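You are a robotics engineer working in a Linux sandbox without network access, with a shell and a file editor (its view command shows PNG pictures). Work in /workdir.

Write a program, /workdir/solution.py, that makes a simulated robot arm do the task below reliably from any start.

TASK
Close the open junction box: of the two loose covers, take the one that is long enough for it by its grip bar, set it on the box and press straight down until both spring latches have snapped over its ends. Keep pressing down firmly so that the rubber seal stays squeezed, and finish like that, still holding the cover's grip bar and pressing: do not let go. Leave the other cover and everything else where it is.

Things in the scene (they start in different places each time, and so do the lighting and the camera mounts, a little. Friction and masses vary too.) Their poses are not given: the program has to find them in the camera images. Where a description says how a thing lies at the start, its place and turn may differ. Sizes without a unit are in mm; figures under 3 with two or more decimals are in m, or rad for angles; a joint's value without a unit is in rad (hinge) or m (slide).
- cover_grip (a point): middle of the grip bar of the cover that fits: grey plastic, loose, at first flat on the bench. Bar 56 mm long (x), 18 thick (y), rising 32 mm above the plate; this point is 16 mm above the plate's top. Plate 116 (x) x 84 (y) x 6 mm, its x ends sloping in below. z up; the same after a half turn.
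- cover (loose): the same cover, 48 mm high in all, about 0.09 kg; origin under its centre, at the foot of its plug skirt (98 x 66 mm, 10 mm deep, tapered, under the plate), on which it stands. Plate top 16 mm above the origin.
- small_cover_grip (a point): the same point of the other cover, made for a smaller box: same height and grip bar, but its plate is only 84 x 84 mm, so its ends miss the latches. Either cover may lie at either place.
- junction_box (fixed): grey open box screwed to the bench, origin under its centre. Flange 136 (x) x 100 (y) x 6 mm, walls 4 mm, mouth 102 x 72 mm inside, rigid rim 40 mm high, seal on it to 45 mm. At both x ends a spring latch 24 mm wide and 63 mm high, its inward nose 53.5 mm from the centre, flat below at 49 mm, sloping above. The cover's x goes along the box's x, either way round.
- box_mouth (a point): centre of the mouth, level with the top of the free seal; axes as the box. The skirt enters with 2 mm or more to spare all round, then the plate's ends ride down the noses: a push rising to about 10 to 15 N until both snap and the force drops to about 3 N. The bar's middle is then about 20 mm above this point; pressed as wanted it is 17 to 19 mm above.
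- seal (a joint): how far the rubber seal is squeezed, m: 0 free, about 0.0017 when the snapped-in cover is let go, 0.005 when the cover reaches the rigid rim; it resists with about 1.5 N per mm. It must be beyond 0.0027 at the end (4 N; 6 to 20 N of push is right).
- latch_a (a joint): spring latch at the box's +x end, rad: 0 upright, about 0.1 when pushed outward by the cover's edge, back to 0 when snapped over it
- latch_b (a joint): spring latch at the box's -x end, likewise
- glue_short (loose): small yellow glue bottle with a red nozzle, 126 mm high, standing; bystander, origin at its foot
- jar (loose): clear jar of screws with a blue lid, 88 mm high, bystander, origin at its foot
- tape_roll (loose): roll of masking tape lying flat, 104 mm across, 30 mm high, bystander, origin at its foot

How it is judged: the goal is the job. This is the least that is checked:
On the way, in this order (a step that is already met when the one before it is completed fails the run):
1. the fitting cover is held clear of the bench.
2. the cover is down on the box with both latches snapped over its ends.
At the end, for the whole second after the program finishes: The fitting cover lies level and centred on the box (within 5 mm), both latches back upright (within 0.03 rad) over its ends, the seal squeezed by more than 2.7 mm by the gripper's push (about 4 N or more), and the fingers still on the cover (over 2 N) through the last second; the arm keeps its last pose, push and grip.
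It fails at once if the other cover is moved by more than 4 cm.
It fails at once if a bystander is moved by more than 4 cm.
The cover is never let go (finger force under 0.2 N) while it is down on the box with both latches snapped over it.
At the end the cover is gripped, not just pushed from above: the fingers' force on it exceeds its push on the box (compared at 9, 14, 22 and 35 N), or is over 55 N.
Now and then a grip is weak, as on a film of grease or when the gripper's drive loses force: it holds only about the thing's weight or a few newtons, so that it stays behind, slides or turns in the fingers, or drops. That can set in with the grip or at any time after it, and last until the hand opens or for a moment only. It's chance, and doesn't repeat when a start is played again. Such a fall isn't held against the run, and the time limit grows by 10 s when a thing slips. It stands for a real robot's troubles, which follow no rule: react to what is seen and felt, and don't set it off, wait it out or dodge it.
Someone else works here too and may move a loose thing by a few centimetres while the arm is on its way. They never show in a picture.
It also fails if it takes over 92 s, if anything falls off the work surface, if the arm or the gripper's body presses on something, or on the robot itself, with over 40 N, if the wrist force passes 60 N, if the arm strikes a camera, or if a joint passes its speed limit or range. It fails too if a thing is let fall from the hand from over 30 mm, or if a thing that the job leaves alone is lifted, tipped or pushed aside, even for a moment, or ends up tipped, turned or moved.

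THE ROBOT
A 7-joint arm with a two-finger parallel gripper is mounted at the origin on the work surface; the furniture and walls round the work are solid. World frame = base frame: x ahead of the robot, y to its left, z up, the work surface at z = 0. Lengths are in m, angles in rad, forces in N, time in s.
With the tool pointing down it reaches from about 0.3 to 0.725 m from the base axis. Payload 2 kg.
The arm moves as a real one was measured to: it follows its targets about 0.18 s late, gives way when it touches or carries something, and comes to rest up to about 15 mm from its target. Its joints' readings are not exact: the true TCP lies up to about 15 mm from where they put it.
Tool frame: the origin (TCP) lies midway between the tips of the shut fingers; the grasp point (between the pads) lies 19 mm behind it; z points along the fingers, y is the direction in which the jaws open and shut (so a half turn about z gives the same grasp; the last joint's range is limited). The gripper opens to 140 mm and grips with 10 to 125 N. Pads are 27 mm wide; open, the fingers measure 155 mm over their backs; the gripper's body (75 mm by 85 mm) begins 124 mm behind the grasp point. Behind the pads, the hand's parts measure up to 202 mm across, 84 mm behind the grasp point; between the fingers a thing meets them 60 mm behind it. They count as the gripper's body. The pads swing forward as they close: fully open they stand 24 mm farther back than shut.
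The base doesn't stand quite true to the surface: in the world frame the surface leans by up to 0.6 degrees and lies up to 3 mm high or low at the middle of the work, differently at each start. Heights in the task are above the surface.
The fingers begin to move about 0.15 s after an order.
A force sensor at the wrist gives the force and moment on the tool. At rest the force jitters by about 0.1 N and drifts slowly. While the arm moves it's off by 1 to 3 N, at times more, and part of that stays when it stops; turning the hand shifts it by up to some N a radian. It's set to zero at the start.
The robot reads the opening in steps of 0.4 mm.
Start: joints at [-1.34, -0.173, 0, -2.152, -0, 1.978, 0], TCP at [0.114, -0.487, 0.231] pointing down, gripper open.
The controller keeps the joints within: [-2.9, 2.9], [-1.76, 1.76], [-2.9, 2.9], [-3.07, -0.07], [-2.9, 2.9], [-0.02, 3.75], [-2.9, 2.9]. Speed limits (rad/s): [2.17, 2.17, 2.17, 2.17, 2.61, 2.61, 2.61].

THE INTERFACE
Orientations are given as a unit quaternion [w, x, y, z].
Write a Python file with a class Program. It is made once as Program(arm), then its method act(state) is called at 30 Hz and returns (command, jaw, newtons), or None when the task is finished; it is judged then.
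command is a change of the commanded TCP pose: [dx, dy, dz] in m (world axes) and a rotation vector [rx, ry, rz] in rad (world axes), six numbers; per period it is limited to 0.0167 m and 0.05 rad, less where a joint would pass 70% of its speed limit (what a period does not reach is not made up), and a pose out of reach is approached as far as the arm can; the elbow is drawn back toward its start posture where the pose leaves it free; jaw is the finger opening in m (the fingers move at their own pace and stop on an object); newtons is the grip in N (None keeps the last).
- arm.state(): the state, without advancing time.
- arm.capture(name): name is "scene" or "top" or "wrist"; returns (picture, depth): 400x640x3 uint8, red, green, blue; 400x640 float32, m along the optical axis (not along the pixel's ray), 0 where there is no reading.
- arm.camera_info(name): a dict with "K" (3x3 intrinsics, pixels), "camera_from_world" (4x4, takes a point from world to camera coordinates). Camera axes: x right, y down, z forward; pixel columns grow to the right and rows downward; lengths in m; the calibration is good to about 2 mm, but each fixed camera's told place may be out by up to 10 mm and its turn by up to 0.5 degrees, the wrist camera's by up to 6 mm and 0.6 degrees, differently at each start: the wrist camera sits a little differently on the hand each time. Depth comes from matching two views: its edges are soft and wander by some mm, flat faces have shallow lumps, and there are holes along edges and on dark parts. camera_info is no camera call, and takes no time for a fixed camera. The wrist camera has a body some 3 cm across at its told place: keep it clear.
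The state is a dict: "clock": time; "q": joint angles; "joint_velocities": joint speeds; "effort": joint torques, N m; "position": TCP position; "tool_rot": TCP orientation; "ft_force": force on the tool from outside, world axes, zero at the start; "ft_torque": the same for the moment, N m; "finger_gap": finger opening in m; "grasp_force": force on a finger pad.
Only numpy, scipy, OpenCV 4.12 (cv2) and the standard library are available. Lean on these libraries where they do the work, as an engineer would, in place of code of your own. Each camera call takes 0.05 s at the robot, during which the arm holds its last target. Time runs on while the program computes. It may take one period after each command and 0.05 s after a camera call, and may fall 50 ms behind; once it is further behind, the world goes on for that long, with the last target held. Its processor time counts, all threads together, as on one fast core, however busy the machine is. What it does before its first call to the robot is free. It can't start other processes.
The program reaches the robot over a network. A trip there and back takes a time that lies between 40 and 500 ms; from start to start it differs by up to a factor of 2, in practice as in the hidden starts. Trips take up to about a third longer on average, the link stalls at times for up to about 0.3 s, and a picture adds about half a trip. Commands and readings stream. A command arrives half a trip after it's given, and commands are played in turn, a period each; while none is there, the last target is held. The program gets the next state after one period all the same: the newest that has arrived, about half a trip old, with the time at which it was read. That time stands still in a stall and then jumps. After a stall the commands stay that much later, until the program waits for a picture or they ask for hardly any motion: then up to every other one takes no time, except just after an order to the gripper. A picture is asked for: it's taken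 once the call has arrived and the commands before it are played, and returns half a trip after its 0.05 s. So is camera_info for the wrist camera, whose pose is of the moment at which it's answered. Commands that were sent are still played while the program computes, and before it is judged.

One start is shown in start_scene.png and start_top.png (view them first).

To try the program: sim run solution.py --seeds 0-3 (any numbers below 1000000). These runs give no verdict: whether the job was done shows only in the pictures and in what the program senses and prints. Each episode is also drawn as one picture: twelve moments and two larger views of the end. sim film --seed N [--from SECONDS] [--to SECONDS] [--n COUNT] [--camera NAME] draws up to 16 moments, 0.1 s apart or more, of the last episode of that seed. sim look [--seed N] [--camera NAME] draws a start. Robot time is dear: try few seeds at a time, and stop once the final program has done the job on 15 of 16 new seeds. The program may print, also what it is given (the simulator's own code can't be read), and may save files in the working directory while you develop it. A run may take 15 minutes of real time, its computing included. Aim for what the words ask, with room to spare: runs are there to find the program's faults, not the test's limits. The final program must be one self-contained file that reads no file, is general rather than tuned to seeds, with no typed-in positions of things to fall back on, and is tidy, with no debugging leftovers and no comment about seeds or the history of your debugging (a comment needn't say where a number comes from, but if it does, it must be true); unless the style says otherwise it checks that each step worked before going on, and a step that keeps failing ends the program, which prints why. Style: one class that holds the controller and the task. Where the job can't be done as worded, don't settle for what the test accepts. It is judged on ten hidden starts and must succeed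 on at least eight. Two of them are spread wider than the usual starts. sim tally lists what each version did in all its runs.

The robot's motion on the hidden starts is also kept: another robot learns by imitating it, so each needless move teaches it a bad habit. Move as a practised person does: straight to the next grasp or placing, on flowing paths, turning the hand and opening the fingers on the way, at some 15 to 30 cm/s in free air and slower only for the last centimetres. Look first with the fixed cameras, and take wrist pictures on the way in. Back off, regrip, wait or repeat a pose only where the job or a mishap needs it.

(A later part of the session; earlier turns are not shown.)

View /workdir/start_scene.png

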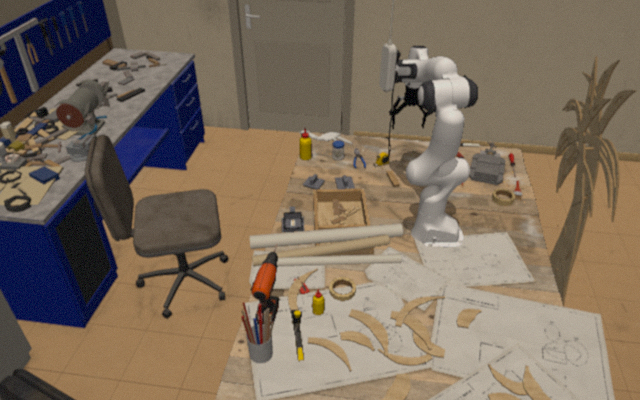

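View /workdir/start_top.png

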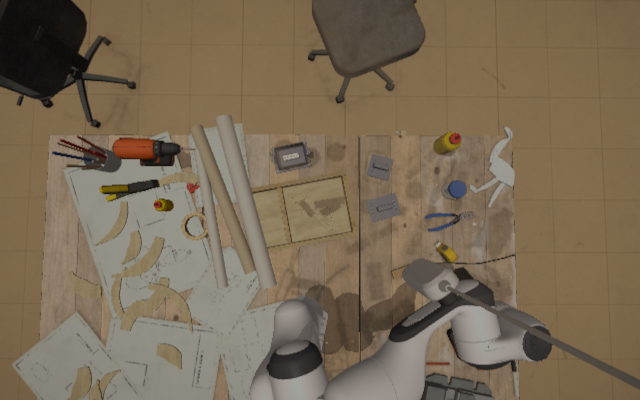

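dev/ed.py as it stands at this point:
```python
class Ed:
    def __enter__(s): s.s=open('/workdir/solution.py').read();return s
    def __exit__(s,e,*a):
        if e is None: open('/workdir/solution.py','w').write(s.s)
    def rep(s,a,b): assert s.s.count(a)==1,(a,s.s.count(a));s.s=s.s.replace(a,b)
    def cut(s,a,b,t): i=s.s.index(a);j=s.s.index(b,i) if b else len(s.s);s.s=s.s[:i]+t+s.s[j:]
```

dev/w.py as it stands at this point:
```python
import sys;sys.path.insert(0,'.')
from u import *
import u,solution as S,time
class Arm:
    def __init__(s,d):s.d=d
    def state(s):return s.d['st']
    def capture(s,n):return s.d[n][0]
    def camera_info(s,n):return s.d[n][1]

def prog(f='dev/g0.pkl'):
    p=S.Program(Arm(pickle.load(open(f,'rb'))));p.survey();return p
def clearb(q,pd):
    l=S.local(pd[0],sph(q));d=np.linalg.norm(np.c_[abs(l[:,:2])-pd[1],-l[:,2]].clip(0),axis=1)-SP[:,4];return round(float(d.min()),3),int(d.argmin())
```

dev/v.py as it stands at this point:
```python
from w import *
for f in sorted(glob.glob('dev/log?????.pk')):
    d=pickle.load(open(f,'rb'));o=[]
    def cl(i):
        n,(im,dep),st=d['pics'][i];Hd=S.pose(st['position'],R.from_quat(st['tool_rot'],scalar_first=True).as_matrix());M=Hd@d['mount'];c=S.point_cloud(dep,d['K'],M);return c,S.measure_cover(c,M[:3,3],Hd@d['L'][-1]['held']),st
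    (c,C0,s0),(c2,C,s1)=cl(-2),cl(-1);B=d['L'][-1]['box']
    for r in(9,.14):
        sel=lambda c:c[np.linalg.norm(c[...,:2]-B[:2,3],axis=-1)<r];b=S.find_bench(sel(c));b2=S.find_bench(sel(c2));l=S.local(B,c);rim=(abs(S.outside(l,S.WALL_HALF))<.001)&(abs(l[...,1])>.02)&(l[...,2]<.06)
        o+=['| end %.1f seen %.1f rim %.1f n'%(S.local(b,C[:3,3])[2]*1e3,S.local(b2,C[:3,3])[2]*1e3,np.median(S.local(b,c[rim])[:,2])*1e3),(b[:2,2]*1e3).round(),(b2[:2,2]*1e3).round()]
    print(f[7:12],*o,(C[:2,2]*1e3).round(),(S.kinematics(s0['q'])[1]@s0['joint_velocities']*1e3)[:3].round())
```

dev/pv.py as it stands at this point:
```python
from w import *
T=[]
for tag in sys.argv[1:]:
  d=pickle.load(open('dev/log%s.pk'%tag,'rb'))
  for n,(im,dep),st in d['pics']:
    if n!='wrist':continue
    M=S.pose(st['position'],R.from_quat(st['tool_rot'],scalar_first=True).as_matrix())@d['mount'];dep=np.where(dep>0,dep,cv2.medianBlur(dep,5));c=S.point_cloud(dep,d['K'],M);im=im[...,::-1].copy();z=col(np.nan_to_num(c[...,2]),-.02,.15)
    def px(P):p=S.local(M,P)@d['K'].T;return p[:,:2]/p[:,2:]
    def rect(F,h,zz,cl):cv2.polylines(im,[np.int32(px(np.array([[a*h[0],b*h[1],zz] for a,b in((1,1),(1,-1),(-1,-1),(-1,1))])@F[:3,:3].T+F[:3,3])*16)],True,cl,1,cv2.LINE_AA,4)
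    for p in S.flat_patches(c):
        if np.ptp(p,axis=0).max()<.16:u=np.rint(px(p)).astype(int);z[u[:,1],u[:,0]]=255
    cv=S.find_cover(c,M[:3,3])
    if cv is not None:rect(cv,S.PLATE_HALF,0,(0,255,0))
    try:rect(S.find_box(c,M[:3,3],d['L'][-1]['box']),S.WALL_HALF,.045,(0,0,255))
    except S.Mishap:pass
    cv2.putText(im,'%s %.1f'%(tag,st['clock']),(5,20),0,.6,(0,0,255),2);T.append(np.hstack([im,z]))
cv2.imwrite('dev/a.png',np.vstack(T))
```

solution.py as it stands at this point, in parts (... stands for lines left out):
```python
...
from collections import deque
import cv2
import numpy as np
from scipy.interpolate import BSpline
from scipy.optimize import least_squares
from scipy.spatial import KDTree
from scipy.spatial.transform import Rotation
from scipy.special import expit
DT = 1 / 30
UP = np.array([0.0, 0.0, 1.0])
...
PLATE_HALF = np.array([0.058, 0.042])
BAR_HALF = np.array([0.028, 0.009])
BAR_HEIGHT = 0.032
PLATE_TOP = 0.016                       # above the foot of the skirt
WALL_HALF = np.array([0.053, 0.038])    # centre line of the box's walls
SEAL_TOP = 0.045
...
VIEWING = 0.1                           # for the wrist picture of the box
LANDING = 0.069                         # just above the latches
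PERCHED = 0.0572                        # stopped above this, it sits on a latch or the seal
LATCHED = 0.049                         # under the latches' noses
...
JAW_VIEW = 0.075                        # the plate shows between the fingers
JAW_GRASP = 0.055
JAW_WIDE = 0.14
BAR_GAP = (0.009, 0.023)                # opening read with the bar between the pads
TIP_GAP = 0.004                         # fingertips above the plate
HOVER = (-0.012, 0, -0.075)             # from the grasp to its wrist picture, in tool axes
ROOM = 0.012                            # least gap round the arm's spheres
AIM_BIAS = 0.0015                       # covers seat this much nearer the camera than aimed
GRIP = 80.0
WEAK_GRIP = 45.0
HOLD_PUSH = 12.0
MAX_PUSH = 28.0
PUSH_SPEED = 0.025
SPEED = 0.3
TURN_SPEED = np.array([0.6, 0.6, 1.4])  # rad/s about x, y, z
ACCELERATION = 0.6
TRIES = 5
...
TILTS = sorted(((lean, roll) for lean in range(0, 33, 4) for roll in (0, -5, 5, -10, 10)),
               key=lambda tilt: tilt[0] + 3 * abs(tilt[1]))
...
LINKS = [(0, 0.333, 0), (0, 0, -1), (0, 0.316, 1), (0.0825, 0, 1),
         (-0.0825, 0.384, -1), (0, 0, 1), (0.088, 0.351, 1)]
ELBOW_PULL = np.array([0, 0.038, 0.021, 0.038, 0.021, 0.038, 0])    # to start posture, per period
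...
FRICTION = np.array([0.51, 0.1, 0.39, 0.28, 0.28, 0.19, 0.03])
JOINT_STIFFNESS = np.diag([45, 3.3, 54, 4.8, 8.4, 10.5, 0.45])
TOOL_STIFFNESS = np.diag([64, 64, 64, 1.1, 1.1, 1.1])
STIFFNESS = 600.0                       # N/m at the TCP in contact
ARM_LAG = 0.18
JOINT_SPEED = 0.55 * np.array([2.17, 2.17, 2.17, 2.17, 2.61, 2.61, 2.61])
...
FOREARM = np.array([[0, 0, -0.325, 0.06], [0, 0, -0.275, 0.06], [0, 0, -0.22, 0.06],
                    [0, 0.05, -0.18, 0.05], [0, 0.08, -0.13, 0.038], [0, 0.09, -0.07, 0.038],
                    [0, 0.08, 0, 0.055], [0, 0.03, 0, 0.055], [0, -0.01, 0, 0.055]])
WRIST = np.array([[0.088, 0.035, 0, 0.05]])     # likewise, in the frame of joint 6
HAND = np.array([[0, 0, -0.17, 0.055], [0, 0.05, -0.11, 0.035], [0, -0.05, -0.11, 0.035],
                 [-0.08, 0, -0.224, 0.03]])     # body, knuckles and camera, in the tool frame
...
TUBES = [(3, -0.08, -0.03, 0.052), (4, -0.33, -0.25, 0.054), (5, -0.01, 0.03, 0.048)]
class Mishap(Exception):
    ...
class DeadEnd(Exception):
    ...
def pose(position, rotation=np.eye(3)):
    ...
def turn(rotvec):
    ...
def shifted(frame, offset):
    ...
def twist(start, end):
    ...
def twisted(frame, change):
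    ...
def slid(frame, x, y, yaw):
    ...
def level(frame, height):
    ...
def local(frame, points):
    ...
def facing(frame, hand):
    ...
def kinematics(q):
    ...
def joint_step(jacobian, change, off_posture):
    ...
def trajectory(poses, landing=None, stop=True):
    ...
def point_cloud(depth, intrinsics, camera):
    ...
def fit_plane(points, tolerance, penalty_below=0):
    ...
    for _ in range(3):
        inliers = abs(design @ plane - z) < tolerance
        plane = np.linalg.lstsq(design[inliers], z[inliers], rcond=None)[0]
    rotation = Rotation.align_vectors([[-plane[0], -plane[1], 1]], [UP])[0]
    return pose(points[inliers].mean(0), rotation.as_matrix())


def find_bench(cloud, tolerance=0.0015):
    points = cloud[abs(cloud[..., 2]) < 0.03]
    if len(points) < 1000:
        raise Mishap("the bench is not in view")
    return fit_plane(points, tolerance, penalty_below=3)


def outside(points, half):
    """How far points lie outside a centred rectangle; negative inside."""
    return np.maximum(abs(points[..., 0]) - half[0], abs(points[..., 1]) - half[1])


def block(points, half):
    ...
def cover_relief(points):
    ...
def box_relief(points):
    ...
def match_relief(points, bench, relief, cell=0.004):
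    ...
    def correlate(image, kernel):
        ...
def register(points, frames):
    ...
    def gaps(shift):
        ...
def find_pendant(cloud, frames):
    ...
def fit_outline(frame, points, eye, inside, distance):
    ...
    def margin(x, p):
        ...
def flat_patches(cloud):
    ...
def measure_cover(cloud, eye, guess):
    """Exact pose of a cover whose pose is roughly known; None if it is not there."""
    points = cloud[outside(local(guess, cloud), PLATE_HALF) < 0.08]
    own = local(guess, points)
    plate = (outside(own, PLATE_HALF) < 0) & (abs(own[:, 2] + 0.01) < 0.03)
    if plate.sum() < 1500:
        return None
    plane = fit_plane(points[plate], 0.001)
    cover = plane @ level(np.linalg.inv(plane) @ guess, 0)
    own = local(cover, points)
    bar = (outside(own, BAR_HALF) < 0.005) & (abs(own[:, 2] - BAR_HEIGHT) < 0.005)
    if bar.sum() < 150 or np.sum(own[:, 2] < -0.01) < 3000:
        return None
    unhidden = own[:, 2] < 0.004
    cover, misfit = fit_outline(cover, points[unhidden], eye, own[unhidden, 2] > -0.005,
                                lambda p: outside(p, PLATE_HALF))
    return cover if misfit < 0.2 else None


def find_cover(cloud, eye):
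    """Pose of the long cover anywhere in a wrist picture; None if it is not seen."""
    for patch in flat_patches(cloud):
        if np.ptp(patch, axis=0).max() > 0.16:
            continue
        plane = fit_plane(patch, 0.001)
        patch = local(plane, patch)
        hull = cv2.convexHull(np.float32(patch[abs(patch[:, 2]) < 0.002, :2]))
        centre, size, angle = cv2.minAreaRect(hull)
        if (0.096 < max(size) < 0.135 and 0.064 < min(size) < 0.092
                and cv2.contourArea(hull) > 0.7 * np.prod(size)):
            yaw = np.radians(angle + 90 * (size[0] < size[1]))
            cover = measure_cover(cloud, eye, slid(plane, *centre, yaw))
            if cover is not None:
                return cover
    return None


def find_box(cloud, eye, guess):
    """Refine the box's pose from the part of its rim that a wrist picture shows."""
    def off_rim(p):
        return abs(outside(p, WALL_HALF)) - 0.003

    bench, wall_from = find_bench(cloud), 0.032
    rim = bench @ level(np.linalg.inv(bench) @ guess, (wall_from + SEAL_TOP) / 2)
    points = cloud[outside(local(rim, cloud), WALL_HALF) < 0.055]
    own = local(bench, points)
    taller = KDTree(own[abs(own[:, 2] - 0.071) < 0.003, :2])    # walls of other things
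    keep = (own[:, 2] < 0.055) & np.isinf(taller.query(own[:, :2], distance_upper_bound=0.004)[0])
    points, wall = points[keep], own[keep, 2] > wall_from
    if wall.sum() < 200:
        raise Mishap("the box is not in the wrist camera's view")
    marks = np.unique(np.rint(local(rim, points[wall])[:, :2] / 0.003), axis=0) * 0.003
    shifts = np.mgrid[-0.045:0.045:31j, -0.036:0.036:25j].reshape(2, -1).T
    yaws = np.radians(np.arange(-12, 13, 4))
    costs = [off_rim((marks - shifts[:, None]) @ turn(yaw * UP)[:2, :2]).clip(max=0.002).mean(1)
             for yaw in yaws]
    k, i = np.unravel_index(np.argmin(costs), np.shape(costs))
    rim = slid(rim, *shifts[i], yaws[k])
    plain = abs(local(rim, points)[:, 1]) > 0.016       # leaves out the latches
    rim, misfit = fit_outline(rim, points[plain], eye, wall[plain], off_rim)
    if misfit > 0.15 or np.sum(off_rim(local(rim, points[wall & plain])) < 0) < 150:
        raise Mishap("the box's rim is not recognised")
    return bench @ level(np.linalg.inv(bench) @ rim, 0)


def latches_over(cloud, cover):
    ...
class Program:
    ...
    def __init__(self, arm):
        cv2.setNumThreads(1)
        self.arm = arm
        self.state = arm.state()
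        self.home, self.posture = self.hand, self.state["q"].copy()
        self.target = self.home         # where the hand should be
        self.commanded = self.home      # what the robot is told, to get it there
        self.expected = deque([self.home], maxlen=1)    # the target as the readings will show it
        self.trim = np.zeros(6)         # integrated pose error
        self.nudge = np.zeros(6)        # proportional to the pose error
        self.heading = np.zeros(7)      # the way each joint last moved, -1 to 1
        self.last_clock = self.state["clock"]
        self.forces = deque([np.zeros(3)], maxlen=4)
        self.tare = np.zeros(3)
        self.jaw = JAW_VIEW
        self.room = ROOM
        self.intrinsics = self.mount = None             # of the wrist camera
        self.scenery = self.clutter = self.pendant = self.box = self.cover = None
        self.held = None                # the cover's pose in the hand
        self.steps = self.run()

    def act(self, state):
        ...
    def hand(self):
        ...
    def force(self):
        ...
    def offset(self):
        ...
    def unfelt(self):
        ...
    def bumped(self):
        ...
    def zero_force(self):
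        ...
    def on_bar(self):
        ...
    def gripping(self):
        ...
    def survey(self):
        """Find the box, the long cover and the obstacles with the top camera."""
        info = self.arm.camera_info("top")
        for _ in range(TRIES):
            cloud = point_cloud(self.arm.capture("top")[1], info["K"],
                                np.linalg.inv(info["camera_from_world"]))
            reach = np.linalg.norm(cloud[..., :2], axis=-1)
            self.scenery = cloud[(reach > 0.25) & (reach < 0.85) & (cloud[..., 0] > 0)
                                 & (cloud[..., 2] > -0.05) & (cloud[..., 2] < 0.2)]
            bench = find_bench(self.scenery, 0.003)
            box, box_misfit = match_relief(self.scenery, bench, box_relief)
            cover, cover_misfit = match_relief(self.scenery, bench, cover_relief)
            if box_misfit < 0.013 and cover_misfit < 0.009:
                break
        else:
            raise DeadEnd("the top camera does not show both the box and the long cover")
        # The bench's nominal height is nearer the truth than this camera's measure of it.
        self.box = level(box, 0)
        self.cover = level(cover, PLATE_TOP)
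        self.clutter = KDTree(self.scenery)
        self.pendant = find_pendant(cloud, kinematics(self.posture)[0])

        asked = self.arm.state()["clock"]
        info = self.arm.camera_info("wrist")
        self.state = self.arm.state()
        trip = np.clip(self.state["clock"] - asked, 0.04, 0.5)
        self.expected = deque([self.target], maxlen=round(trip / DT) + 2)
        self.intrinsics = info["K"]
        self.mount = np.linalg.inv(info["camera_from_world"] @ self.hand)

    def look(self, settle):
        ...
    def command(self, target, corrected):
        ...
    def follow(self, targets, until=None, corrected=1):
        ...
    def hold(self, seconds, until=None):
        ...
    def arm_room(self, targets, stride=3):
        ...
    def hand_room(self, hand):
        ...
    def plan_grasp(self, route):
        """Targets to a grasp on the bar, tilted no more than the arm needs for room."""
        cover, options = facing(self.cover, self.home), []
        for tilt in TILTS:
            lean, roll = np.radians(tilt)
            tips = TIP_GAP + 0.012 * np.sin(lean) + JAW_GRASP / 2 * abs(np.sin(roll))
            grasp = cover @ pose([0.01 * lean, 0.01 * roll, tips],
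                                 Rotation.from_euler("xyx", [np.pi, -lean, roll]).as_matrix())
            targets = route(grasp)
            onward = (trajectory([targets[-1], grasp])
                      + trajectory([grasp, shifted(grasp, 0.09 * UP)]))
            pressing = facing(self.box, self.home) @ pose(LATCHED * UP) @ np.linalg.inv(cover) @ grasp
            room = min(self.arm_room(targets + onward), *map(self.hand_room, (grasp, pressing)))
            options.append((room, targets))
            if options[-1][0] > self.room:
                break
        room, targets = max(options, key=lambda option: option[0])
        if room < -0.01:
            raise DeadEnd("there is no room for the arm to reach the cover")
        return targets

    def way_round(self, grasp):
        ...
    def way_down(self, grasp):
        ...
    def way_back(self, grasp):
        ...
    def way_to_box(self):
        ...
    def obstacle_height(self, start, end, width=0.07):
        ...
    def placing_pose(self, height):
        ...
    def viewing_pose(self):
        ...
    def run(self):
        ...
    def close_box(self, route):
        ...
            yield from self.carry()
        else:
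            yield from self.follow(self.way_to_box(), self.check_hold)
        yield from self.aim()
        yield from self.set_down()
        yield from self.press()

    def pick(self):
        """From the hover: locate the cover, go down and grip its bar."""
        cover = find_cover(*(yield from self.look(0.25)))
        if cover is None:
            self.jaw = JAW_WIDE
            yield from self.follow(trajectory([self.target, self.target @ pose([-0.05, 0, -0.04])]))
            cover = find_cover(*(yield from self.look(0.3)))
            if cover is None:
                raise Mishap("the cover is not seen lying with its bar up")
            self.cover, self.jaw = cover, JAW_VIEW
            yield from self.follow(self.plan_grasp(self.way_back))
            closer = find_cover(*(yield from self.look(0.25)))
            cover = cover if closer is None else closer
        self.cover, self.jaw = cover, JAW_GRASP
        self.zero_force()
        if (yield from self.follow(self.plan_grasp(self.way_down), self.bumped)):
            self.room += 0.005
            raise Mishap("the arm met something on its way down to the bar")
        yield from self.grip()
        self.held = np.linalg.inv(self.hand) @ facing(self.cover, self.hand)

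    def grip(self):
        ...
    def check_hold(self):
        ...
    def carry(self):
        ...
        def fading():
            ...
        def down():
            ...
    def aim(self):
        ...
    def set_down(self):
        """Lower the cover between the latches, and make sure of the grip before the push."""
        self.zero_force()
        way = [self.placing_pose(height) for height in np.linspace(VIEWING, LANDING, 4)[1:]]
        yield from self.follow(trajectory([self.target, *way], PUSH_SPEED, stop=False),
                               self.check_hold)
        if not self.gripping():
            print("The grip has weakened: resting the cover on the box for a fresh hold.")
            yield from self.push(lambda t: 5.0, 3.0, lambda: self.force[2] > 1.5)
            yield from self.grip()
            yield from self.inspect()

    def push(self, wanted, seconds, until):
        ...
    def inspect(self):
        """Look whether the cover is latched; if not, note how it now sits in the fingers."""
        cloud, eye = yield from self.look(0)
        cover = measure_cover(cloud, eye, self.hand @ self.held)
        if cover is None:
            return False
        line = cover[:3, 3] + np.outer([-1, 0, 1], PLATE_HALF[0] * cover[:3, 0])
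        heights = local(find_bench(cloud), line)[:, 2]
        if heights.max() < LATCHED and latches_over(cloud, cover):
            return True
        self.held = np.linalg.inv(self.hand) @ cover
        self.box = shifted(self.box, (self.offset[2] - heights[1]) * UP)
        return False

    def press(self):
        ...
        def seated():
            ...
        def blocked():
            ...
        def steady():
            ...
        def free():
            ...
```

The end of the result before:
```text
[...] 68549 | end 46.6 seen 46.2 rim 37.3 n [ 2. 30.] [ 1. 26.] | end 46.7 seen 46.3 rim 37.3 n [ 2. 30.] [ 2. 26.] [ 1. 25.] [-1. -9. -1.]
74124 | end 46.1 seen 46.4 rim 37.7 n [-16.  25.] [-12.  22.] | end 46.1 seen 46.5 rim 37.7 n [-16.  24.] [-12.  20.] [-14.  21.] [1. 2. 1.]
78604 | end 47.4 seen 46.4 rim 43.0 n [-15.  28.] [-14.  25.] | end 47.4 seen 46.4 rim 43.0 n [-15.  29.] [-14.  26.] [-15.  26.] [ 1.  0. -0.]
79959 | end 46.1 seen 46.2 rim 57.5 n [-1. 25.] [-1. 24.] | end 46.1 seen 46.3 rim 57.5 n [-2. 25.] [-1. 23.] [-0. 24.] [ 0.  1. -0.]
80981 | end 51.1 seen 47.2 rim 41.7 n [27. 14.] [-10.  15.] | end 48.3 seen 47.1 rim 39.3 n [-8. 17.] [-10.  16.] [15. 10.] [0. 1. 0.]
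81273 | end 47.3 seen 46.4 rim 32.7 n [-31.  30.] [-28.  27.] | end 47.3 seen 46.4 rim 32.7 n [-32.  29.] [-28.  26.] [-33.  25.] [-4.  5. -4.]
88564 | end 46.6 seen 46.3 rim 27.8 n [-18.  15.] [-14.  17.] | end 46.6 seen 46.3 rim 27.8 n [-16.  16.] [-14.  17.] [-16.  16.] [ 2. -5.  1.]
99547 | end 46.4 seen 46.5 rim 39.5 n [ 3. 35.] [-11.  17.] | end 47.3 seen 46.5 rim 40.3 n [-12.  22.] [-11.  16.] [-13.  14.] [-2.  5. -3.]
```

```bash
cd /workdir/dev; python3 - <<'E'
from ed import *
with Ed() as e:
    e.cut("def find_bench","def outside",'''def find_bench(cloud, tolerance=0.0012):
    points = cloud[abs(cloud[..., 2]) < 0.03]
    if len(points) < 1000:
        raise Mishap("the bench is not in view")
    return fit_plane(points, tolerance, penalty_below=3)


def around(cloud, frame, radius=0.14):
    """The points within a horizontal distance of a frame's origin."""
    return cloud[np.linalg.norm(cloud[..., :2] - frame[:2, 3], axis=-1) < radius]


''')
    e.rep("find_bench(cloud), 0.032","find_bench(around(cloud, guess)), 0.032")
    e.rep("local(find_bench(cloud), line)","local(find_bench(around(cloud, self.box)), line)")
    e.rep("cover if misfit < 0.2 else","cover if misfit < 0.11 else")
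    e.rep("def find_cover(cloud, eye):","def find_cover(cloud, eye, guess):")
    e.rep("""                return cover
    return None
""","""                return cover
    # A plate that touches the other cover's makes no patch of its own.
    points = around(cloud[abs(cloud[..., 2]) < 0.065], guess)
    if np.sum(points[:, 2] < 0.03) < 5000:
        return None
    match = match_relief(points, find_bench(points), cover_relief)[0]
    return measure_cover(cloud, eye, match @ pose(PLATE_TOP * UP))
""")
    e.cut('''        cover = find_cover(*(yield from self.look(0.25)))
        if cover is None:''',"        self.zero_force()\n        if (yield",'''        if not (yield from self.locate_cover()):
            self.jaw = JAW_WIDE
            yield from self.follow(trajectory([self.target, self.target @ pose([-0.05, 0, -0.04])]))
            if not (yield from self.locate_cover()):
                self.cover = self.last_seen
                raise Mishap("the cover is not seen lying with its bar up")
            self.jaw = JAW_VIEW
            yield from self.follow(self.plan_grasp(self.way_back))
            yield from self.locate_cover()
        self.jaw = JAW_GRASP
''')
    e.rep("    def pick(self)",'''    def locate_cover(self):
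        """Update the lying cover's pose from a wrist picture; False if it is not seen."""
        cloud, eye = yield from self.look(0.25)
        cover = find_cover(cloud, eye, self.cover)
        if cover is not None:
            self.cover = self.last_seen = cover
        return cover is not None

    def pick(self)''')
    e.rep("        self.cover = level(cover, PLATE_TOP)","        self.cover = self.last_seen = level(cover, PLATE_TOP)")
    e.rep("self.pendant = self.box = self.cover = None\n","self.pendant = self.box = None\n        self.cover = None               # where the cover is thought to be\n        self.last_seen = None           # where it was last seen lying\n")
    e.rep("""            pressing = facing(self.box, self.home) @ pose(LATCHED * UP) @ np.linalg.inv(cover) @ grasp
            room = min(self.arm_room(targets + onward), *map(self.hand_room, (grasp, pressing)))
""","""            room = min(self.arm_room(targets + onward), self.hand_room(grasp),
                       self.hand_room(onto_box @ grasp))
""")
    e.rep("        for tilt in TILTS:\n","        onto_box = facing(self.box, self.home) @ pose(LATCHED * UP) @ np.linalg.inv(cover)\n        for tilt in TILTS:\n")
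    e.rep("if options[-1][0] > self.room","if room > self.room")
E
cd ..; sed -i 's/S.find_cover(c,M\[:3,3\])/S.find_cover(c,M[:3,3],d["L"][0]["cover"])/' dev/pv.py; cat > dev/v.py <<'E'
from w import *
fo=S.fit_outline
def f2(*a):r=fo(*a);print('%.3f'%r[1],end=' ');return r
S.fit_outline=f2;fp=S.flat_patches
for f in sorted(glob.glob('dev/log?????.pk')):
    d=pickle.load(open(f,'rb'));n,(im,dep),st=d['pics'][1];M=S.pose(st['position'],R.from_quat(st['tool_rot'],scalar_first=True).as_matrix())@d['mount'];dep=np.where(dep>0,dep,cv2.medianBlur(dep,5));c=S.point_cloud(dep,d['K'],M);g=d['L'][0]['cover']
    S.flat_patches=fp;A=S.find_cover(c,M[:3,3],g);S.flat_patches=lambda c:[];B=S.find_cover(c,M[:3,3],g);print(f[7:12],None if B is None else ((A-B)[:3,3]*1e3).round(1),end=' small: ')
    for p in fp(c):
        if np.ptp(p,axis=0).max()<.125 and abs(S.local(A,p.mean(0))[2])<.004 and np.linalg.norm(S.local(A,p.mean(0)))>.08:
            pl=S.fit_plane(p,.001);ce,sz,an=cv2.minAreaRect(np.float32(S.local(pl,p)[:,:2]));print([S.measure_cover(c,M[:3,3],S.slid(pl,*ce,np.radians(an+k))) is not None for k in(0,90)],end='');break
    print()
E
python3 dev/v.py; cat solution.py
```

```text
0.038 0.042 00250 [-0.1 -0.  -0.1] small: 0.417 0.307 [False, False]
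0.031 0.031 01181 [-0.  -0.1 -0. ] small: 0.023 0.226 [True, False]
0.020 0.018 09910 [ 0.1  0.1 -0. ] small: [False, False]
0.023 0.020 10048 [-0.  0.  0.] small: [False, False]
0.025 0.030 11801 [-0.1  0.1  0. ] small: 0.275 [False, False]
0.031 0.031 22287 [ 0.1  0.1 -0. ] small: 0.090 0.199 [True, False]
0.026 0.027 33813 [ 0.2  0.  -0. ] small: [False, False]
0.016 0.016 34362 [-0.1 -0.  -0. ] small: [False, False]
0.021 0.023 35207 [ 0.2 -0.   0. ] small: 0.286 0.133 [False, False]
0.023 0.021 35541 [0. 0. 0.] small: [False, False]
0.027 0.027 38673 [-0.1  0.1 -0. ] small: 0.371 0.322 [False, False]
0.025 0.025 47306 [-0.1 -0.1  0. ] small: [False, False]
0.040 0.046 48726 [ 0.1 -0.   0.1] small: 
0.014 0.014 48776 [-0.  0. -0.] small: 
0.022 0.022 50506 [ 0.1  0.  -0. ] small: 0.080 0.251 [True, False]
0.026 0.025 63781 [-0.1 -0.  -0. ] small: 0.198 0.217 [False, False]
0.022 0.018 66118 [ 0. -0. -0.] small: [False, False]
0.024 0.029 68549 [ 0.2  0.  -0. ] small: 0.283 0.135 [False, False]
0.024 0.023 74124 [-0.1 -0.   0. ] small: 0.257 [False, False]
0.025 0.024 78604 [-0.  0. -0.] small: [False, False]
0.027 0.024 79959 [ 0.1 -0.  -0. ] small: 0.188 [False, False]
0.025 0.026 80981 [ 0.1 -0.   0. ] small: 0.318 [False, False]
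0.029 0.025 81273 [ 0.1 -0.  -0. ] small: [False, False]
0.018 0.023 88564 [-0. -0.  0.] small: [False, False]
0.021 0.022 99547 [-0.   0.1 -0. ] small: 0.093 0.403 [True, False]
"""Close the junction box: pick the long cover, snap it on and keep pressing.

Poses are 4x4 matrices. A cover's frame lies in the middle of its plate's top,
the box's frame on the bench under its centre; both have x along the long side.
"""
from collections import deque

import cv2
import numpy as np
from scipy.interpolate import BSpline
from scipy.optimize import least_squares
from scipy.spatial import KDTree
from scipy.spatial.transform import Rotation
from scipy.special import expit

DT = 1 / 30
UP = np.array([0.0, 0.0, 1.0])

# The parts (m).
PLATE_HALF = np.array([0.058, 0.042])
BAR_HALF = np.array([0.028, 0.009])
BAR_HEIGHT = 0.032
PLATE_TOP = 0.016                       # above the foot of the skirt
WALL_HALF = np.array([0.053, 0.038])    # centre line of the box's walls
SEAL_TOP = 0.045

# Heights of the plate's top over the bench (m).
VIEWING = 0.1                           # for the wrist picture of the box
LANDING = 0.069                         # just above the latches
PERCHED = 0.0572                        # stopped above this, it sits on a latch or the seal
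LATCHED = 0.049                         # under the latches' noses

# The job (m, N, m/s).
JAW_VIEW = 0.075                        # the plate shows between the fingers
JAW_GRASP = 0.055
JAW_WIDE = 0.14
BAR_GAP = (0.009, 0.023)                # opening read with the bar between the pads
TIP_GAP = 0.004                         # fingertips above the plate
HOVER = (-0.012, 0, -0.075)             # from the grasp to its wrist picture, in tool axes
ROOM = 0.012                            # least gap round the arm's spheres
AIM_BIAS = 0.0015                       # covers seat this much nearer the camera than aimed
GRIP = 80.0
WEAK_GRIP = 45.0
HOLD_PUSH = 12.0
MAX_PUSH = 28.0
PUSH_SPEED = 0.025
SPEED = 0.3
TURN_SPEED = np.array([0.6, 0.6, 1.4])  # rad/s about x, y, z
ACCELERATION = 0.6
TRIES = 5
# Tilts of the hand (degrees along the bar, across it), the most upright first.
TILTS = sorted(((lean, roll) for lean in range(0, 33, 4) for roll in (0, -5, 5, -10, 10)),
               key=lambda tilt: tilt[0] + 3 * abs(tilt[1]))

# The arm: modified Denavit-Hartenberg rows (a, d, sine of the twist).
LINKS = [(0, 0.333, 0), (0, 0, -1), (0, 0.316, 1), (0.0825, 0, 1),
         (-0.0825, 0.384, -1), (0, 0, 1), (0.088, 0.351, 1)]
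ELBOW_PULL = np.array([0, 0.038, 0.021, 0.038, 0.021, 0.038, 0])    # to start posture, per period
# Friction and stiffness fitted to free motion; only their ratios have a meaning.
FRICTION = np.array([0.51, 0.1, 0.39, 0.28, 0.28, 0.19, 0.03])
JOINT_STIFFNESS = np.diag([45, 3.3, 54, 4.8, 8.4, 10.5, 0.45])
TOOL_STIFFNESS = np.diag([64, 64, 64, 1.1, 1.1, 1.1])
STIFFNESS = 600.0                       # N/m at the TCP in contact
ARM_LAG = 0.18
JOINT_SPEED = 0.55 * np.array([2.17, 2.17, 2.17, 2.17, 2.61, 2.61, 2.61])
# Spheres (x, y, z, radius) round the forearm, in the frame of joint 5.
FOREARM = np.array([[0, 0, -0.325, 0.06], [0, 0, -0.275, 0.06], [0, 0, -0.22, 0.06],
                    [0, 0.05, -0.18, 0.05], [0, 0.08, -0.13, 0.038], [0, 0.09, -0.07, 0.038],
                    [0, 0.08, 0, 0.055], [0, 0.03, 0, 0.055], [0, -0.01, 0, 0.055]])
WRIST = np.array([[0.088, 0.035, 0, 0.05]])     # likewise, in the frame of joint 6
HAND = np.array([[0, 0, -0.17, 0.055], [0, 0.05, -0.11, 0.035], [0, -0.05, -0.11, 0.035],
                 [-0.08, 0, -0.224, 0.03]])     # body, knuckles and camera, in the tool frame
# Round parts of the arm about a joint's axis: (joint index, from z, to z, radius).
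TUBES = [(3, -0.08, -0.03, 0.052), (4, -0.33, -0.25, 0.054), (5, -0.01, 0.03, 0.048)]


class Mishap(Exception):
    """A step did not work and may be tried again; the message says why."""


class DeadEnd(Exception):
    """Trying again would not help or not be safe."""


# ---------------------------------------------------------------- geometry

def pose(position, rotation=np.eye(3)):
    result = np.eye(4)
    result[:3, :3], result[:3, 3] = rotation, position
    return result


def turn(rotvec):
    return Rotation.from_rotvec(rotvec).as_matrix()


def shifted(frame, offset):
    return pose(frame[:3, 3] + offset, frame[:3, :3])


def twist(start, end):
    """Translation and rotation vector, in world axes, from one pose to another."""
    rotation = Rotation.from_matrix(end[:3, :3] @ start[:3, :3].T)
    return np.r_[end[:3, 3] - start[:3, 3], rotation.as_rotvec()]


def twisted(frame, change):
    return pose(frame[:3, 3] + change[:3], turn(change[3:]) @ frame[:3, :3])


def slid(frame, x, y, yaw):
    """The frame moved within its own xy plane."""
    return frame @ pose([x, y, 0], turn(yaw * UP))


def level(frame, height):
    """The frame laid flat at a height."""
    return slid(pose(height * UP), *frame[:2, 3], np.arctan2(frame[1, 0], frame[0, 0]))


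def local(frame, points):
    return (points - frame[:3, 3]) @ frame[:3, :3]


def facing(frame, hand):
    """Of a symmetric part's two frames, the one whose x is nearer to the hand's."""
    return frame if frame[:3, 0] @ hand[:3, 0] >= 0 else slid(frame, 0, 0, np.pi)


def kinematics(q):
    """The seven joint frames (the last is the TCP) and the TCP's Jacobian."""
    frames, frame = [], np.eye(4)
    for (a, d, sa), c, s in zip(LINKS, np.cos(q), np.sin(q)):
        ca = 1 - abs(sa)
        frame = frame @ [[c, -s, 0, a], [s * ca, c * ca, -sa, -sa * d],
                         [s * sa, c * sa, ca, ca * d], [0, 0, 0, 1]]
        frames.append(frame)
    frames = np.array(frames)
    axes = frames[:, :3, 2]
    return frames, np.c_[np.cross(axes, frame[:3, 3] - frames[:, :3, 3]), axes].T


def joint_step(jacobian, change, off_posture):
    """Joint motion with which the robot answers one period's change of TCP pose."""
    pull = -ELBOW_PULL * off_posture
    return pull + np.linalg.pinv(jacobian) @ (change - jacobian @ pull)


def trajectory(poses, landing=None, stop=True):
    """Targets, a period apart, from the first pose to the last, drawn toward those between.

    With a landing speed the last centimetres are slowed down to it.
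    """
    points = np.array([twist(poses[0], p) for p in poses])
    degree = min(3, len(points) - 1)
    knots = np.r_[[0] * degree, np.linspace(0, 1, len(points) - degree + 1), [1] * degree]
    curve, u = BSpline(knots, points, degree), np.linspace(0, 1, 300)
    scale = np.r_[1, 1, 1, SPEED / TURN_SPEED]
    arc = np.r_[0, np.cumsum(np.linalg.norm(np.diff(curve(u), axis=0) * scale, axis=1) + 1e-7)]
    tangent = curve(u, 1) * scale
    tangent /= np.linalg.norm(tangent, axis=1, keepdims=True) + 1e-9
    bend = np.linalg.norm(np.gradient(tangent[:, :3], arc, axis=0), axis=1)
    limit = np.sqrt(ACCELERATION / (bend + 1e-9)).clip(0.02, SPEED)
    if landing:
        limit = np.minimum(limit, landing + 2.5 * np.maximum(arc[-1] - arc - 0.008, 0))
    limit[[0, -1] if stop else 0] = 0
    speed = np.sqrt(np.min(limit ** 2 + 1.5 * ACCELERATION * abs(arc - arc[:, None]), axis=1))
    time = np.r_[0, np.cumsum(2 * np.diff(arc) / (speed[1:] + speed[:-1]))]
    at = np.interp(np.arange(DT, time[-1] + DT, DT), time, u)
    return [twisted(poses[0], change) for change in curve(at)]


# ------------------------------------------------------------------ vision

def point_cloud(depth, intrinsics, camera):
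    """World point of every pixel, NaN where there is no reading."""
    rows, columns = np.indices(depth.shape)
    pixels = np.stack([columns, rows, np.ones_like(rows)], -1)
    rays = pixels @ (camera[:3, :3] @ np.linalg.inv(intrinsics)).T
    return rays * np.where(depth > 0, depth, np.nan)[..., None] + camera[:3, 3]


def fit_plane(points, tolerance, penalty_below=0):
    """A frame, z upward, on the plane that holds most of the points."""
    points = points[::len(points) // 3000 + 1]
    design, z = np.c_[points[:, :2], np.ones(len(points))], points[:, 2]
    triples = np.random.default_rng(0).integers(len(points), size=(150, 3))
    planes = (np.linalg.pinv(design[triples]) @ z[triples, None])[..., 0]
    height = z - planes @ design.T
    support = (abs(height) < tolerance).sum(1) - penalty_below * (height < -2 * tolerance).sum(1)
    plane = planes[np.argmax(support)]
    for _ in range(3):
        inliers = abs(design @ plane - z) < tolerance
        plane = np.linalg.lstsq(design[inliers], z[inliers], rcond=None)[0]
    rotation = Rotation.align_vectors([[-plane[0], -plane[1], 1]], [UP])[0]
    return pose(points[inliers].mean(0), rotation.as_matrix())


def find_bench(cloud, tolerance=0.0012):
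    points = cloud[abs(cloud[..., 2]) < 0.03]
    if len(points) < 1000:
        raise Mishap("the bench is not in view")
    return fit_plane(points, tolerance, penalty_below=3)


def around(cloud, frame, radius=0.14):
    """The points within a horizontal distance of a frame's origin."""
    return cloud[np.linalg.norm(cloud[..., :2] - frame[:2, 3], axis=-1) < radius]


def outside(points, half):
    """How far points lie outside a centred rectangle; negative inside."""
    return np.maximum(abs(points[..., 0]) - half[0], abs(points[..., 1]) - half[1])


def block(points, half):
    return expit(-outside(points, half) / 0.0015)


def cover_relief(points):
    return PLATE_TOP * block(points, PLATE_HALF) + BAR_HEIGHT * block(points, BAR_HALF)


def box_relief(points):
    walls = block(points, WALL_HALF + 0.004) - block(points, WALL_HALF - 0.003)
    latches = block(abs(points) - [0.062, 0, 0], (0.007, 0.012))
    return 0.006 * block(points, (0.068, 0.05)) + 0.039 * walls + 0.045 * latches


def match_relief(points, bench, relief, cell=0.004):
    """Pose on the bench at which a height template fits best, and the RMS misfit."""
    points = local(bench, points)
    corner = points[:, :2].min(0)
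    cells = np.rint((points[:, :2] - corner) / cell).astype(int)
    shape = cells.max(0) + 1
    index = np.ravel_multi_index(cells.T, shape)
    count = np.bincount(index, minlength=shape.prod()).reshape(shape)
    total = np.bincount(index, points[:, 2].clip(0, 0.07), shape.prod()).reshape(shape)
    height, unseen = total / np.maximum(count, 1), 0.015 ** 2
    grid = np.moveaxis(np.mgrid[-22:23, -22:23, :1][..., 0], 0, -1) * cell

    def correlate(image, kernel):
        return cv2.filter2D(np.float32(image), -1, np.float32(kernel),
                            borderType=cv2.BORDER_CONSTANT)

    yaws, costs = np.radians(np.arange(0, 180, 10)), []
    for yaw in yaws:
        turned = grid @ turn(yaw * UP)
        window, template = outside(turned, PLATE_HALF) < 0.012, relief(turned)
        window = window / window.sum()
        costs.append(correlate(height ** 2, window) - 2 * correlate(height, window * template)
                     + correlate(count > 0, window * (template ** 2 - unseen)) + unseen)
    k, i, j = np.unravel_index(np.argmin(costs), (len(yaws), *shape))
    return slid(bench, *(corner + cell * np.array([i, j])), yaws[k]), np.sqrt(costs[k][i, j])


def register(points, frames):
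    """Shift a fixed camera's points so that the arm appears where its joints put it."""
    tubes = []
    for joint, start, end, radius in TUBES:
        x, y, z = local(frames[joint], points).T
        near = (z > start) & (z < end) & (np.hypot(x, y) < radius + 0.025)
        tubes.append((frames[joint], points[near], radius))

    def gaps(shift):
        return np.concatenate([np.linalg.norm(local(frame, p + shift)[:, :2], axis=1) - radius
                               for frame, p, radius in tubes] + [shift])

    return points + least_squares(gaps, np.zeros(3), loss="cauchy", f_scale=0.002).x


def find_pendant(cloud, frames):
    """The hanging power strip as (frame at its lower end, half sizes), or None."""
    high = (cloud[..., 2] > 0.35) & (np.linalg.norm(cloud[..., :2], axis=-1) < 0.7)
    points = register(cloud[high], frames)
    cord = points[:, 2] > 0.85          # higher than the arm in its start posture
    if cord.sum() < 50:
        return None
    axis = np.median(points[cord, :2], axis=0)
    body = points[~cord & (np.linalg.norm(points[:, :2] - axis, axis=1) < 0.045)]
    counts, levels = np.histogram(body[:, 2], np.arange(0.35, 0.85, 0.004))
    lid = levels[np.argmax(counts)]
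    side = np.float32(body[body[:, 2] < lid - 0.07, :2])
    dx, dy, x, y = cv2.fitLine(side, cv2.DIST_L1, 0, 1e-4, 1e-3).ravel()
    face = slid(np.eye(4), x, y, np.arctan2(dy, dx))
    body = local(face, body)
    shell = body[(abs(body[:, 1]) < 0.003) | (body[:, 2] > lid - 0.015)]
    low, high = np.percentile(shell, [0.5, 99.5], axis=0)
    bottom = low[2] - 0.02              # its rounded lower end is hidden from above
    return face @ pose([*(low + high)[:2] / 2, bottom]), (high - low)[:2] / 2


def fit_outline(frame, points, eye, inside, distance):
    """Slide a frame in its plane until an outline parts the inside pixels from the rest.

    The outline may swell evenly, which takes up the softness of depth edges.
    Returns the frame and the share of pixels near the outline that disagree.
    """
    points, eye = local(frame, points), local(frame, eye)
    points = eye + (points - eye) * (eye[2] / (eye[2] - points[:, 2:]))

    def margin(x, p):
        return x[3] - distance((p - [x[0], x[1], 0]) @ turn(x[2] * UP))

    x = np.zeros(4)
    for softness in (0.003, 0.001):
        near = np.flatnonzero(abs(margin(x, points)) < 7 * softness)
        if len(near) < 200:
            return frame, 1.0
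        near = near[::len(near) // 3000 + 1]
        p, wanted = points[near], inside[near]
        fit = least_squares(lambda v: expit(margin(v, p) / softness) - wanted, x,
< truncated lines 338-584 >
...           if until and until():
                return True
            yield self.command(target, corrected)
        return False

    def hold(self, seconds, until=None):
        return self.follow([self.target] * round(seconds / DT), until, corrected=0)

    # ------------------------------------------------------------ planning

    def arm_room(self, targets, stride=3):
        """Least room between the arm and the hanging power strip while it plays the targets."""
        if self.pendant is None:
            return np.inf
        q, centres = self.state["q"], []
        for target in targets[::stride] + targets[-1:]:
            frames, jacobian = kinematics(q)
            q = q + joint_step(jacobian, twist(frames[6], target), stride * (q - self.posture))
            centres.append(np.r_[FOREARM[:, :3] @ frames[4, :3, :3].T + frames[4, :3, 3],
                                 WRIST[:, :3] @ frames[5, :3, :3].T + frames[5, :3, 3]])
        frame, half = self.pendant
        centres = local(frame, np.array(centres[len(centres) // 4:]))   # the start is given
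        gaps = np.concatenate([abs(centres[..., :2]) - half, -centres[..., 2:]], -1).clip(0)
        return np.min(np.linalg.norm(gaps, axis=-1) - np.r_[FOREARM[:, 3], WRIST[:, 3]])

    def hand_room(self, hand):
        """Room between the hand's body and the things on the bench."""
        centres = HAND[:, :3] @ hand[:3, :3].T + hand[:3, 3]
        return np.min(self.clutter.query(centres)[0] - HAND[:, 3])

    def plan_grasp(self, route):
        """Targets to a grasp on the bar, tilted no more than the arm needs for room."""
        cover, options = facing(self.cover, self.home), []
        onto_box = facing(self.box, self.home) @ pose(LATCHED * UP) @ np.linalg.inv(cover)
        for tilt in TILTS:
            lean, roll = np.radians(tilt)
            tips = TIP_GAP + 0.012 * np.sin(lean) + JAW_GRASP / 2 * abs(np.sin(roll))
            grasp = cover @ pose([0.01 * lean, 0.01 * roll, tips],
                                 Rotation.from_euler("xyx", [np.pi, -lean, roll]).as_matrix())
            targets = route(grasp)
            onward = (trajectory([targets[-1], grasp])
                      + trajectory([grasp, shifted(grasp, 0.09 * UP)]))
            room = min(self.arm_room(targets + onward), self.hand_room(grasp),
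                       self.hand_room(onto_box @ grasp))
            options.append((room, targets))
            if room > self.room:
                break
        room, targets = max(options, key=lambda option: option[0])
        if room < -0.01:
            raise DeadEnd("there is no room for the arm to reach the cover")
        return targets

    def way_round(self, grasp):
        """To the hover over a grasp, folding the arm in between its base and the strip."""
        start, hover = self.target, grasp @ pose(HOVER)
        if self.pendant is None:
            return trajectory([start, shifted(hover, 0.15 * UP), hover])
        axis = self.pendant[0][:3, 3] * [1, 1, 0]
        outward = axis / np.linalg.norm(axis)
        across, whole, via = np.cross(UP, outward), twist(start, hover), []
        # Place relative to the strip, shares of the descent and of the turn, and how far
        # the hand swings along with the arm, which keeps the elbow from leaning on the strip.
        for u, v, sunk, turned, swing in ((0, -0.26, 0, 0, 0), (-0.135, -0.14, 0, 0, 0.15),
                                          (-0.145, 0.08, 0.1, 0, 0.9), (-0.01, 0.21, 0.4, 0.2, 0.9)):
            place = axis + u * outward + v * across + (start[2, 3] + sunk * whole[2]) * UP
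            via.append(pose(place, turn(turned * whole[3:] + swing * UP) @ start[:3, :3]))
        via.append(shifted(hover, 0.06 * across - 0.01 * outward + 0.035 * UP))
        return trajectory([start, *via, hover])

    def way_down(self, grasp):
        return trajectory([self.target, grasp @ pose(-0.06 * UP), grasp @ pose(-0.04 * UP),
                           grasp @ pose(-0.02 * UP), grasp], landing=0.04)

    def way_back(self, grasp):
        """To the hover over a grasp from somewhere else on the work's side of the strip."""
        start, hover = self.target, grasp @ pose(HOVER)
        height = max(self.obstacle_height(start, hover) + 0.04, hover[2, 3])
        rise = max(height - start[2, 3], 0.005)
        return trajectory([start, shifted(start, 0.7 * rise * UP), shifted(start, rise * UP),
                           shifted(hover, (height + 0.005 - hover[2, 3]) * UP), hover])

    def way_to_box(self):
        """Up from where the cover is, over the clutter and down to the viewing pose."""
        start, view = self.target, self.viewing_pose()
        way = twist(start, view)
        rise = max(self.obstacle_height(start, view) + 0.06, view[2, 3] + 0.005) - start[2, 3]
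        via = [shifted(twisted(start, way * [ahead, ahead, 0, turned, turned, turned]),
                       risen * rise * UP)
               for ahead, risen, turned in ((0, 0.65, 0), (0.1, 1.05, 0.15), (0.75, 1, 0.95))]
        return trajectory([start, *via, view])

    def obstacle_height(self, start, end, width=0.07):
        """Height of what lies on the bench along the line between two poses."""
        line = (end - start)[:2, 3]
        offsets = self.scenery[:, :2] - start[:2, 3]
        share = np.clip(offsets @ line / (line @ line + 1e-9), 0, 1)
        below = np.linalg.norm(offsets - share[:, None] * line, axis=1) < width
        return np.percentile(np.r_[0, self.scenery[below, 2]], 99.5)

    def placing_pose(self, height):
        """Hand pose that centres the held cover on the box with its top at a height."""
        return facing(self.box, self.home) @ pose(height * UP) @ np.linalg.inv(self.held)

    def viewing_pose(self):
        """Just short of the box, so that the camera sees its end 5 cm past the cover's."""
        box, hand = facing(self.box, self.home), self.placing_pose(VIEWING)
        eye = local(box, (hand @ self.mount)[:3, 3])
        parallax = (-PLATE_HALF[0] - eye[0]) * (VIEWING - SEAL_TOP) / (eye[2] - VIEWING)
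        return shifted(hand, max(0.05 - parallax, 0) * box[:3, 0])

    # ---------------------------------------------------------------- task

    def run(self):
        try:
            self.survey()
            for attempt in range(TRIES):
                try:
                    yield from self.close_box(self.way_back if attempt else self.way_round)
                    print(f"The box is closed: pressing with {self.force[2]:.0f} N, "
                          f"gripping with {self.state['grasp_force']:.0f} N.")
                    return
                except Mishap as mishap:
                    print(f"Try {attempt + 1}: {mishap}.")
            print(f"Giving up after {TRIES} tries.")
        except (Mishap, DeadEnd) as reason:
            print(f"Giving up: {reason}.")

    def close_box(self, route):
        if not self.on_bar():
            self.jaw = JAW_VIEW
            yield from self.follow(self.plan_grasp(route))
            yield from self.pick()
            yield from self.carry()
        else:
            yield from self.follow(self.way_to_box(), self.check_hold)
        yield from self.aim()
        yield from self.set_down()
        yield from self.press()

    def locate_cover(self):
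        """Update the lying cover's pose from a wrist picture; False if it is not seen."""
        cloud, eye = yield from self.look(0.25)
        cover = find_cover(cloud, eye, self.cover)
        if cover is not None:
            self.cover = self.last_seen = cover
        return cover is not None

    def pick(self):
        """From the hover: locate the cover, go down and grip its bar."""
        if not (yield from self.locate_cover()):
            self.jaw = JAW_WIDE
            yield from self.follow(trajectory([self.target, self.target @ pose([-0.05, 0, -0.04])]))
            if not (yield from self.locate_cover()):
                self.cover = self.last_seen
                raise Mishap("the cover is not seen lying with its bar up")
            self.jaw = JAW_VIEW
            yield from self.follow(self.plan_grasp(self.way_back))
            yield from self.locate_cover()
        self.jaw = JAW_GRASP
        self.zero_force()
        if (yield from self.follow(self.plan_grasp(self.way_down), self.bumped)):
            self.room += 0.005
            raise Mishap("the arm met something on its way down to the bar")
        yield from self.grip()
        self.held = np.linalg.inv(self.hand) @ facing(self.cover, self.hand)

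    def grip(self):
        """Close on the bar; take a fresh hold if the grip feels weak."""
        for _ in range(TRIES):
            if self.on_bar():
                self.jaw = JAW_GRASP
                yield from self.hold(2.0, lambda: self.state["finger_gap"] > 0.8 * JAW_GRASP)
            self.jaw = 0.0
            yield from self.hold(2.5, lambda: self.state["finger_gap"] < BAR_GAP[1])
            if (yield from self.hold(0.5, self.gripping)):
                return
            if not self.on_bar():
                raise Mishap("the fingers missed the bar")
        raise DeadEnd("the grip stays weak")

    def check_hold(self):
        """Keep track of where the cover would fall, and notice when it has."""
        if not self.on_bar():
            ground = self.obstacle_height(self.cover, self.cover, 0.04)
            self.cover = level(self.cover, max(ground, PLATE_TOP))
            raise Mishap("the cover slipped out of the fingers")
        self.cover = self.hand @ self.held

    def carry(self):
        """Take the cover to the box; if the grip fades at lift-off, set it back and regrip."""
        def fading():
            self.check_hold()
            return not self.gripping() and np.linalg.norm(twist(grasp, self.hand)[:2]) < 0.02

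        def down():
            self.check_hold()
            return self.force[2] > 4

        grasp = self.target
        for _ in range(TRIES):
            if not (yield from self.follow(self.way_to_box(), fading)):
                return
            print("The grip has weakened: setting the cover back for a fresh hold.")
            above = shifted(grasp, twist(grasp, self.target)[2] * UP)
            yield from self.follow(trajectory([self.target, above, grasp], landing=0.04), down)
            yield from self.hold(ARM_LAG)
            yield from self.grip()
        raise DeadEnd("the grip keeps fading")

    def aim(self):
        """Measure the held cover and the box in one picture, so that camera errors cancel."""
        cloud, eye = yield from self.look(0.35)
        self.check_hold()
        cover = measure_cover(cloud, eye, self.cover)
        if cover is None:
            raise Mishap("the cover is not recognised in the hand")
        self.held = np.linalg.inv(self.hand) @ cover
        self.box = find_box(cloud, eye, self.box)
        # A bench that seems to slope shows that the hand's tilt is misread, and with it
        # the direction of the remaining move.
        move = twist(self.hand, self.placing_pose(LATCHED))[:3]
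        upright = Rotation.align_vectors([UP], [self.box[:3, 2]])[0]
        self.box = shifted(self.box, upright.apply(move) - move - AIM_BIAS * cover[:3, 0])

    def set_down(self):
        """Lower the cover between the latches, and make sure of the grip before the push."""
        self.zero_force()
        way = [self.placing_pose(height) for height in np.linspace(VIEWING, LANDING, 4)[1:]]
        yield from self.follow(trajectory([self.target, *way], PUSH_SPEED, stop=False),
                               self.check_hold)
        if not self.gripping():
            print("The grip has weakened: resting the cover on the box for a fresh hold.")
            yield from self.push(lambda t: 5.0, 3.0, lambda: self.force[2] > 1.5)
            yield from self.grip()
            yield from self.inspect()

    def push(self, wanted, seconds, until):
        """Press down with the force wanted(t), keeping the cover level.

        The cover is held centred until the box guides it; then the hand gives way sideways.
        """
        for t in np.arange(0, seconds, DT):
            self.check_hold()
            if until():
                return
            guided = self.force[2] > 3 and self.offset[2] < PERCHED
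            excess = self.force + self.unfelt - wanted(t) * UP
            velocity = np.clip(excess / STIFFNESS * [guided, guided, 3], -PUSH_SPEED, PUSH_SPEED)
            spin = np.clip(3 * twist(self.target, self.placing_pose(0))[3:], -0.1, 0.1)
            yield self.command(twisted(self.target, np.r_[velocity, spin] * DT),
                               (not guided, not guided, 0, 1, 1, 1))

    def inspect(self):
        """Look whether the cover is latched; if not, note how it now sits in the fingers."""
        cloud, eye = yield from self.look(0)
        cover = measure_cover(cloud, eye, self.hand @ self.held)
        if cover is None:
            return False
        line = cover[:3, 3] + np.outer([-1, 0, 1], PLATE_HALF[0] * cover[:3, 0])
        heights = local(find_bench(around(cloud, self.box)), line)[:, 2]
        if heights.max() < LATCHED and latches_over(cloud, cover):
            return True
        self.held = np.linalg.inv(self.hand) @ cover
        self.box = shifted(self.box, (self.offset[2] - heights[1]) * UP)
        return False

    def press(self):
        """Push until the latches snap, ease to the holding force and check with the camera."""
        def seated():
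            slope = self.box[:3, 2] @ (self.hand @ self.held)[:3, 0]
            return self.offset[2] + PLATE_HALF[0] * abs(slope) < LATCHED + 0.0015

        def blocked():
            return self.force[2] > 11 and self.offset[2] > PERCHED

        def steady():
            return abs(self.force[2] - HOLD_PUSH) < 1.5 and abs(self.unfelt[2]) < 1.2

        def free():
            return abs(self.force[2]) < 3 and self.offset[2] > PERCHED + 0.005

        for _ in range(3):
            yield from self.push(lambda t: min(11 + 4 * t, MAX_PUSH), 5.5,
                                 lambda: seated() or blocked())
            if not blocked():
                yield from self.push(lambda t: HOLD_PUSH, 3.0, steady)
                felt_seated = seated()
                if (yield from self.inspect()) and self.force[2] > 0.6 * HOLD_PUSH:
                    return
                if felt_seated:     # the bar has slid or turned in the fingers: push on
                    continue
            # Lift off gently; if a latch holds the cover down, press again instead.
            yield from self.push(lambda t: -8.0, 4.0, lambda: free() or self.force[2] < -5)
            if free():
                raise Mishap("the cover does not go under both latches")
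        yield from self.push(lambda t: HOLD_PUSH, 3.0, steady)
        raise DeadEnd("the cover is caught in the box, but is not seen under both latches")
```

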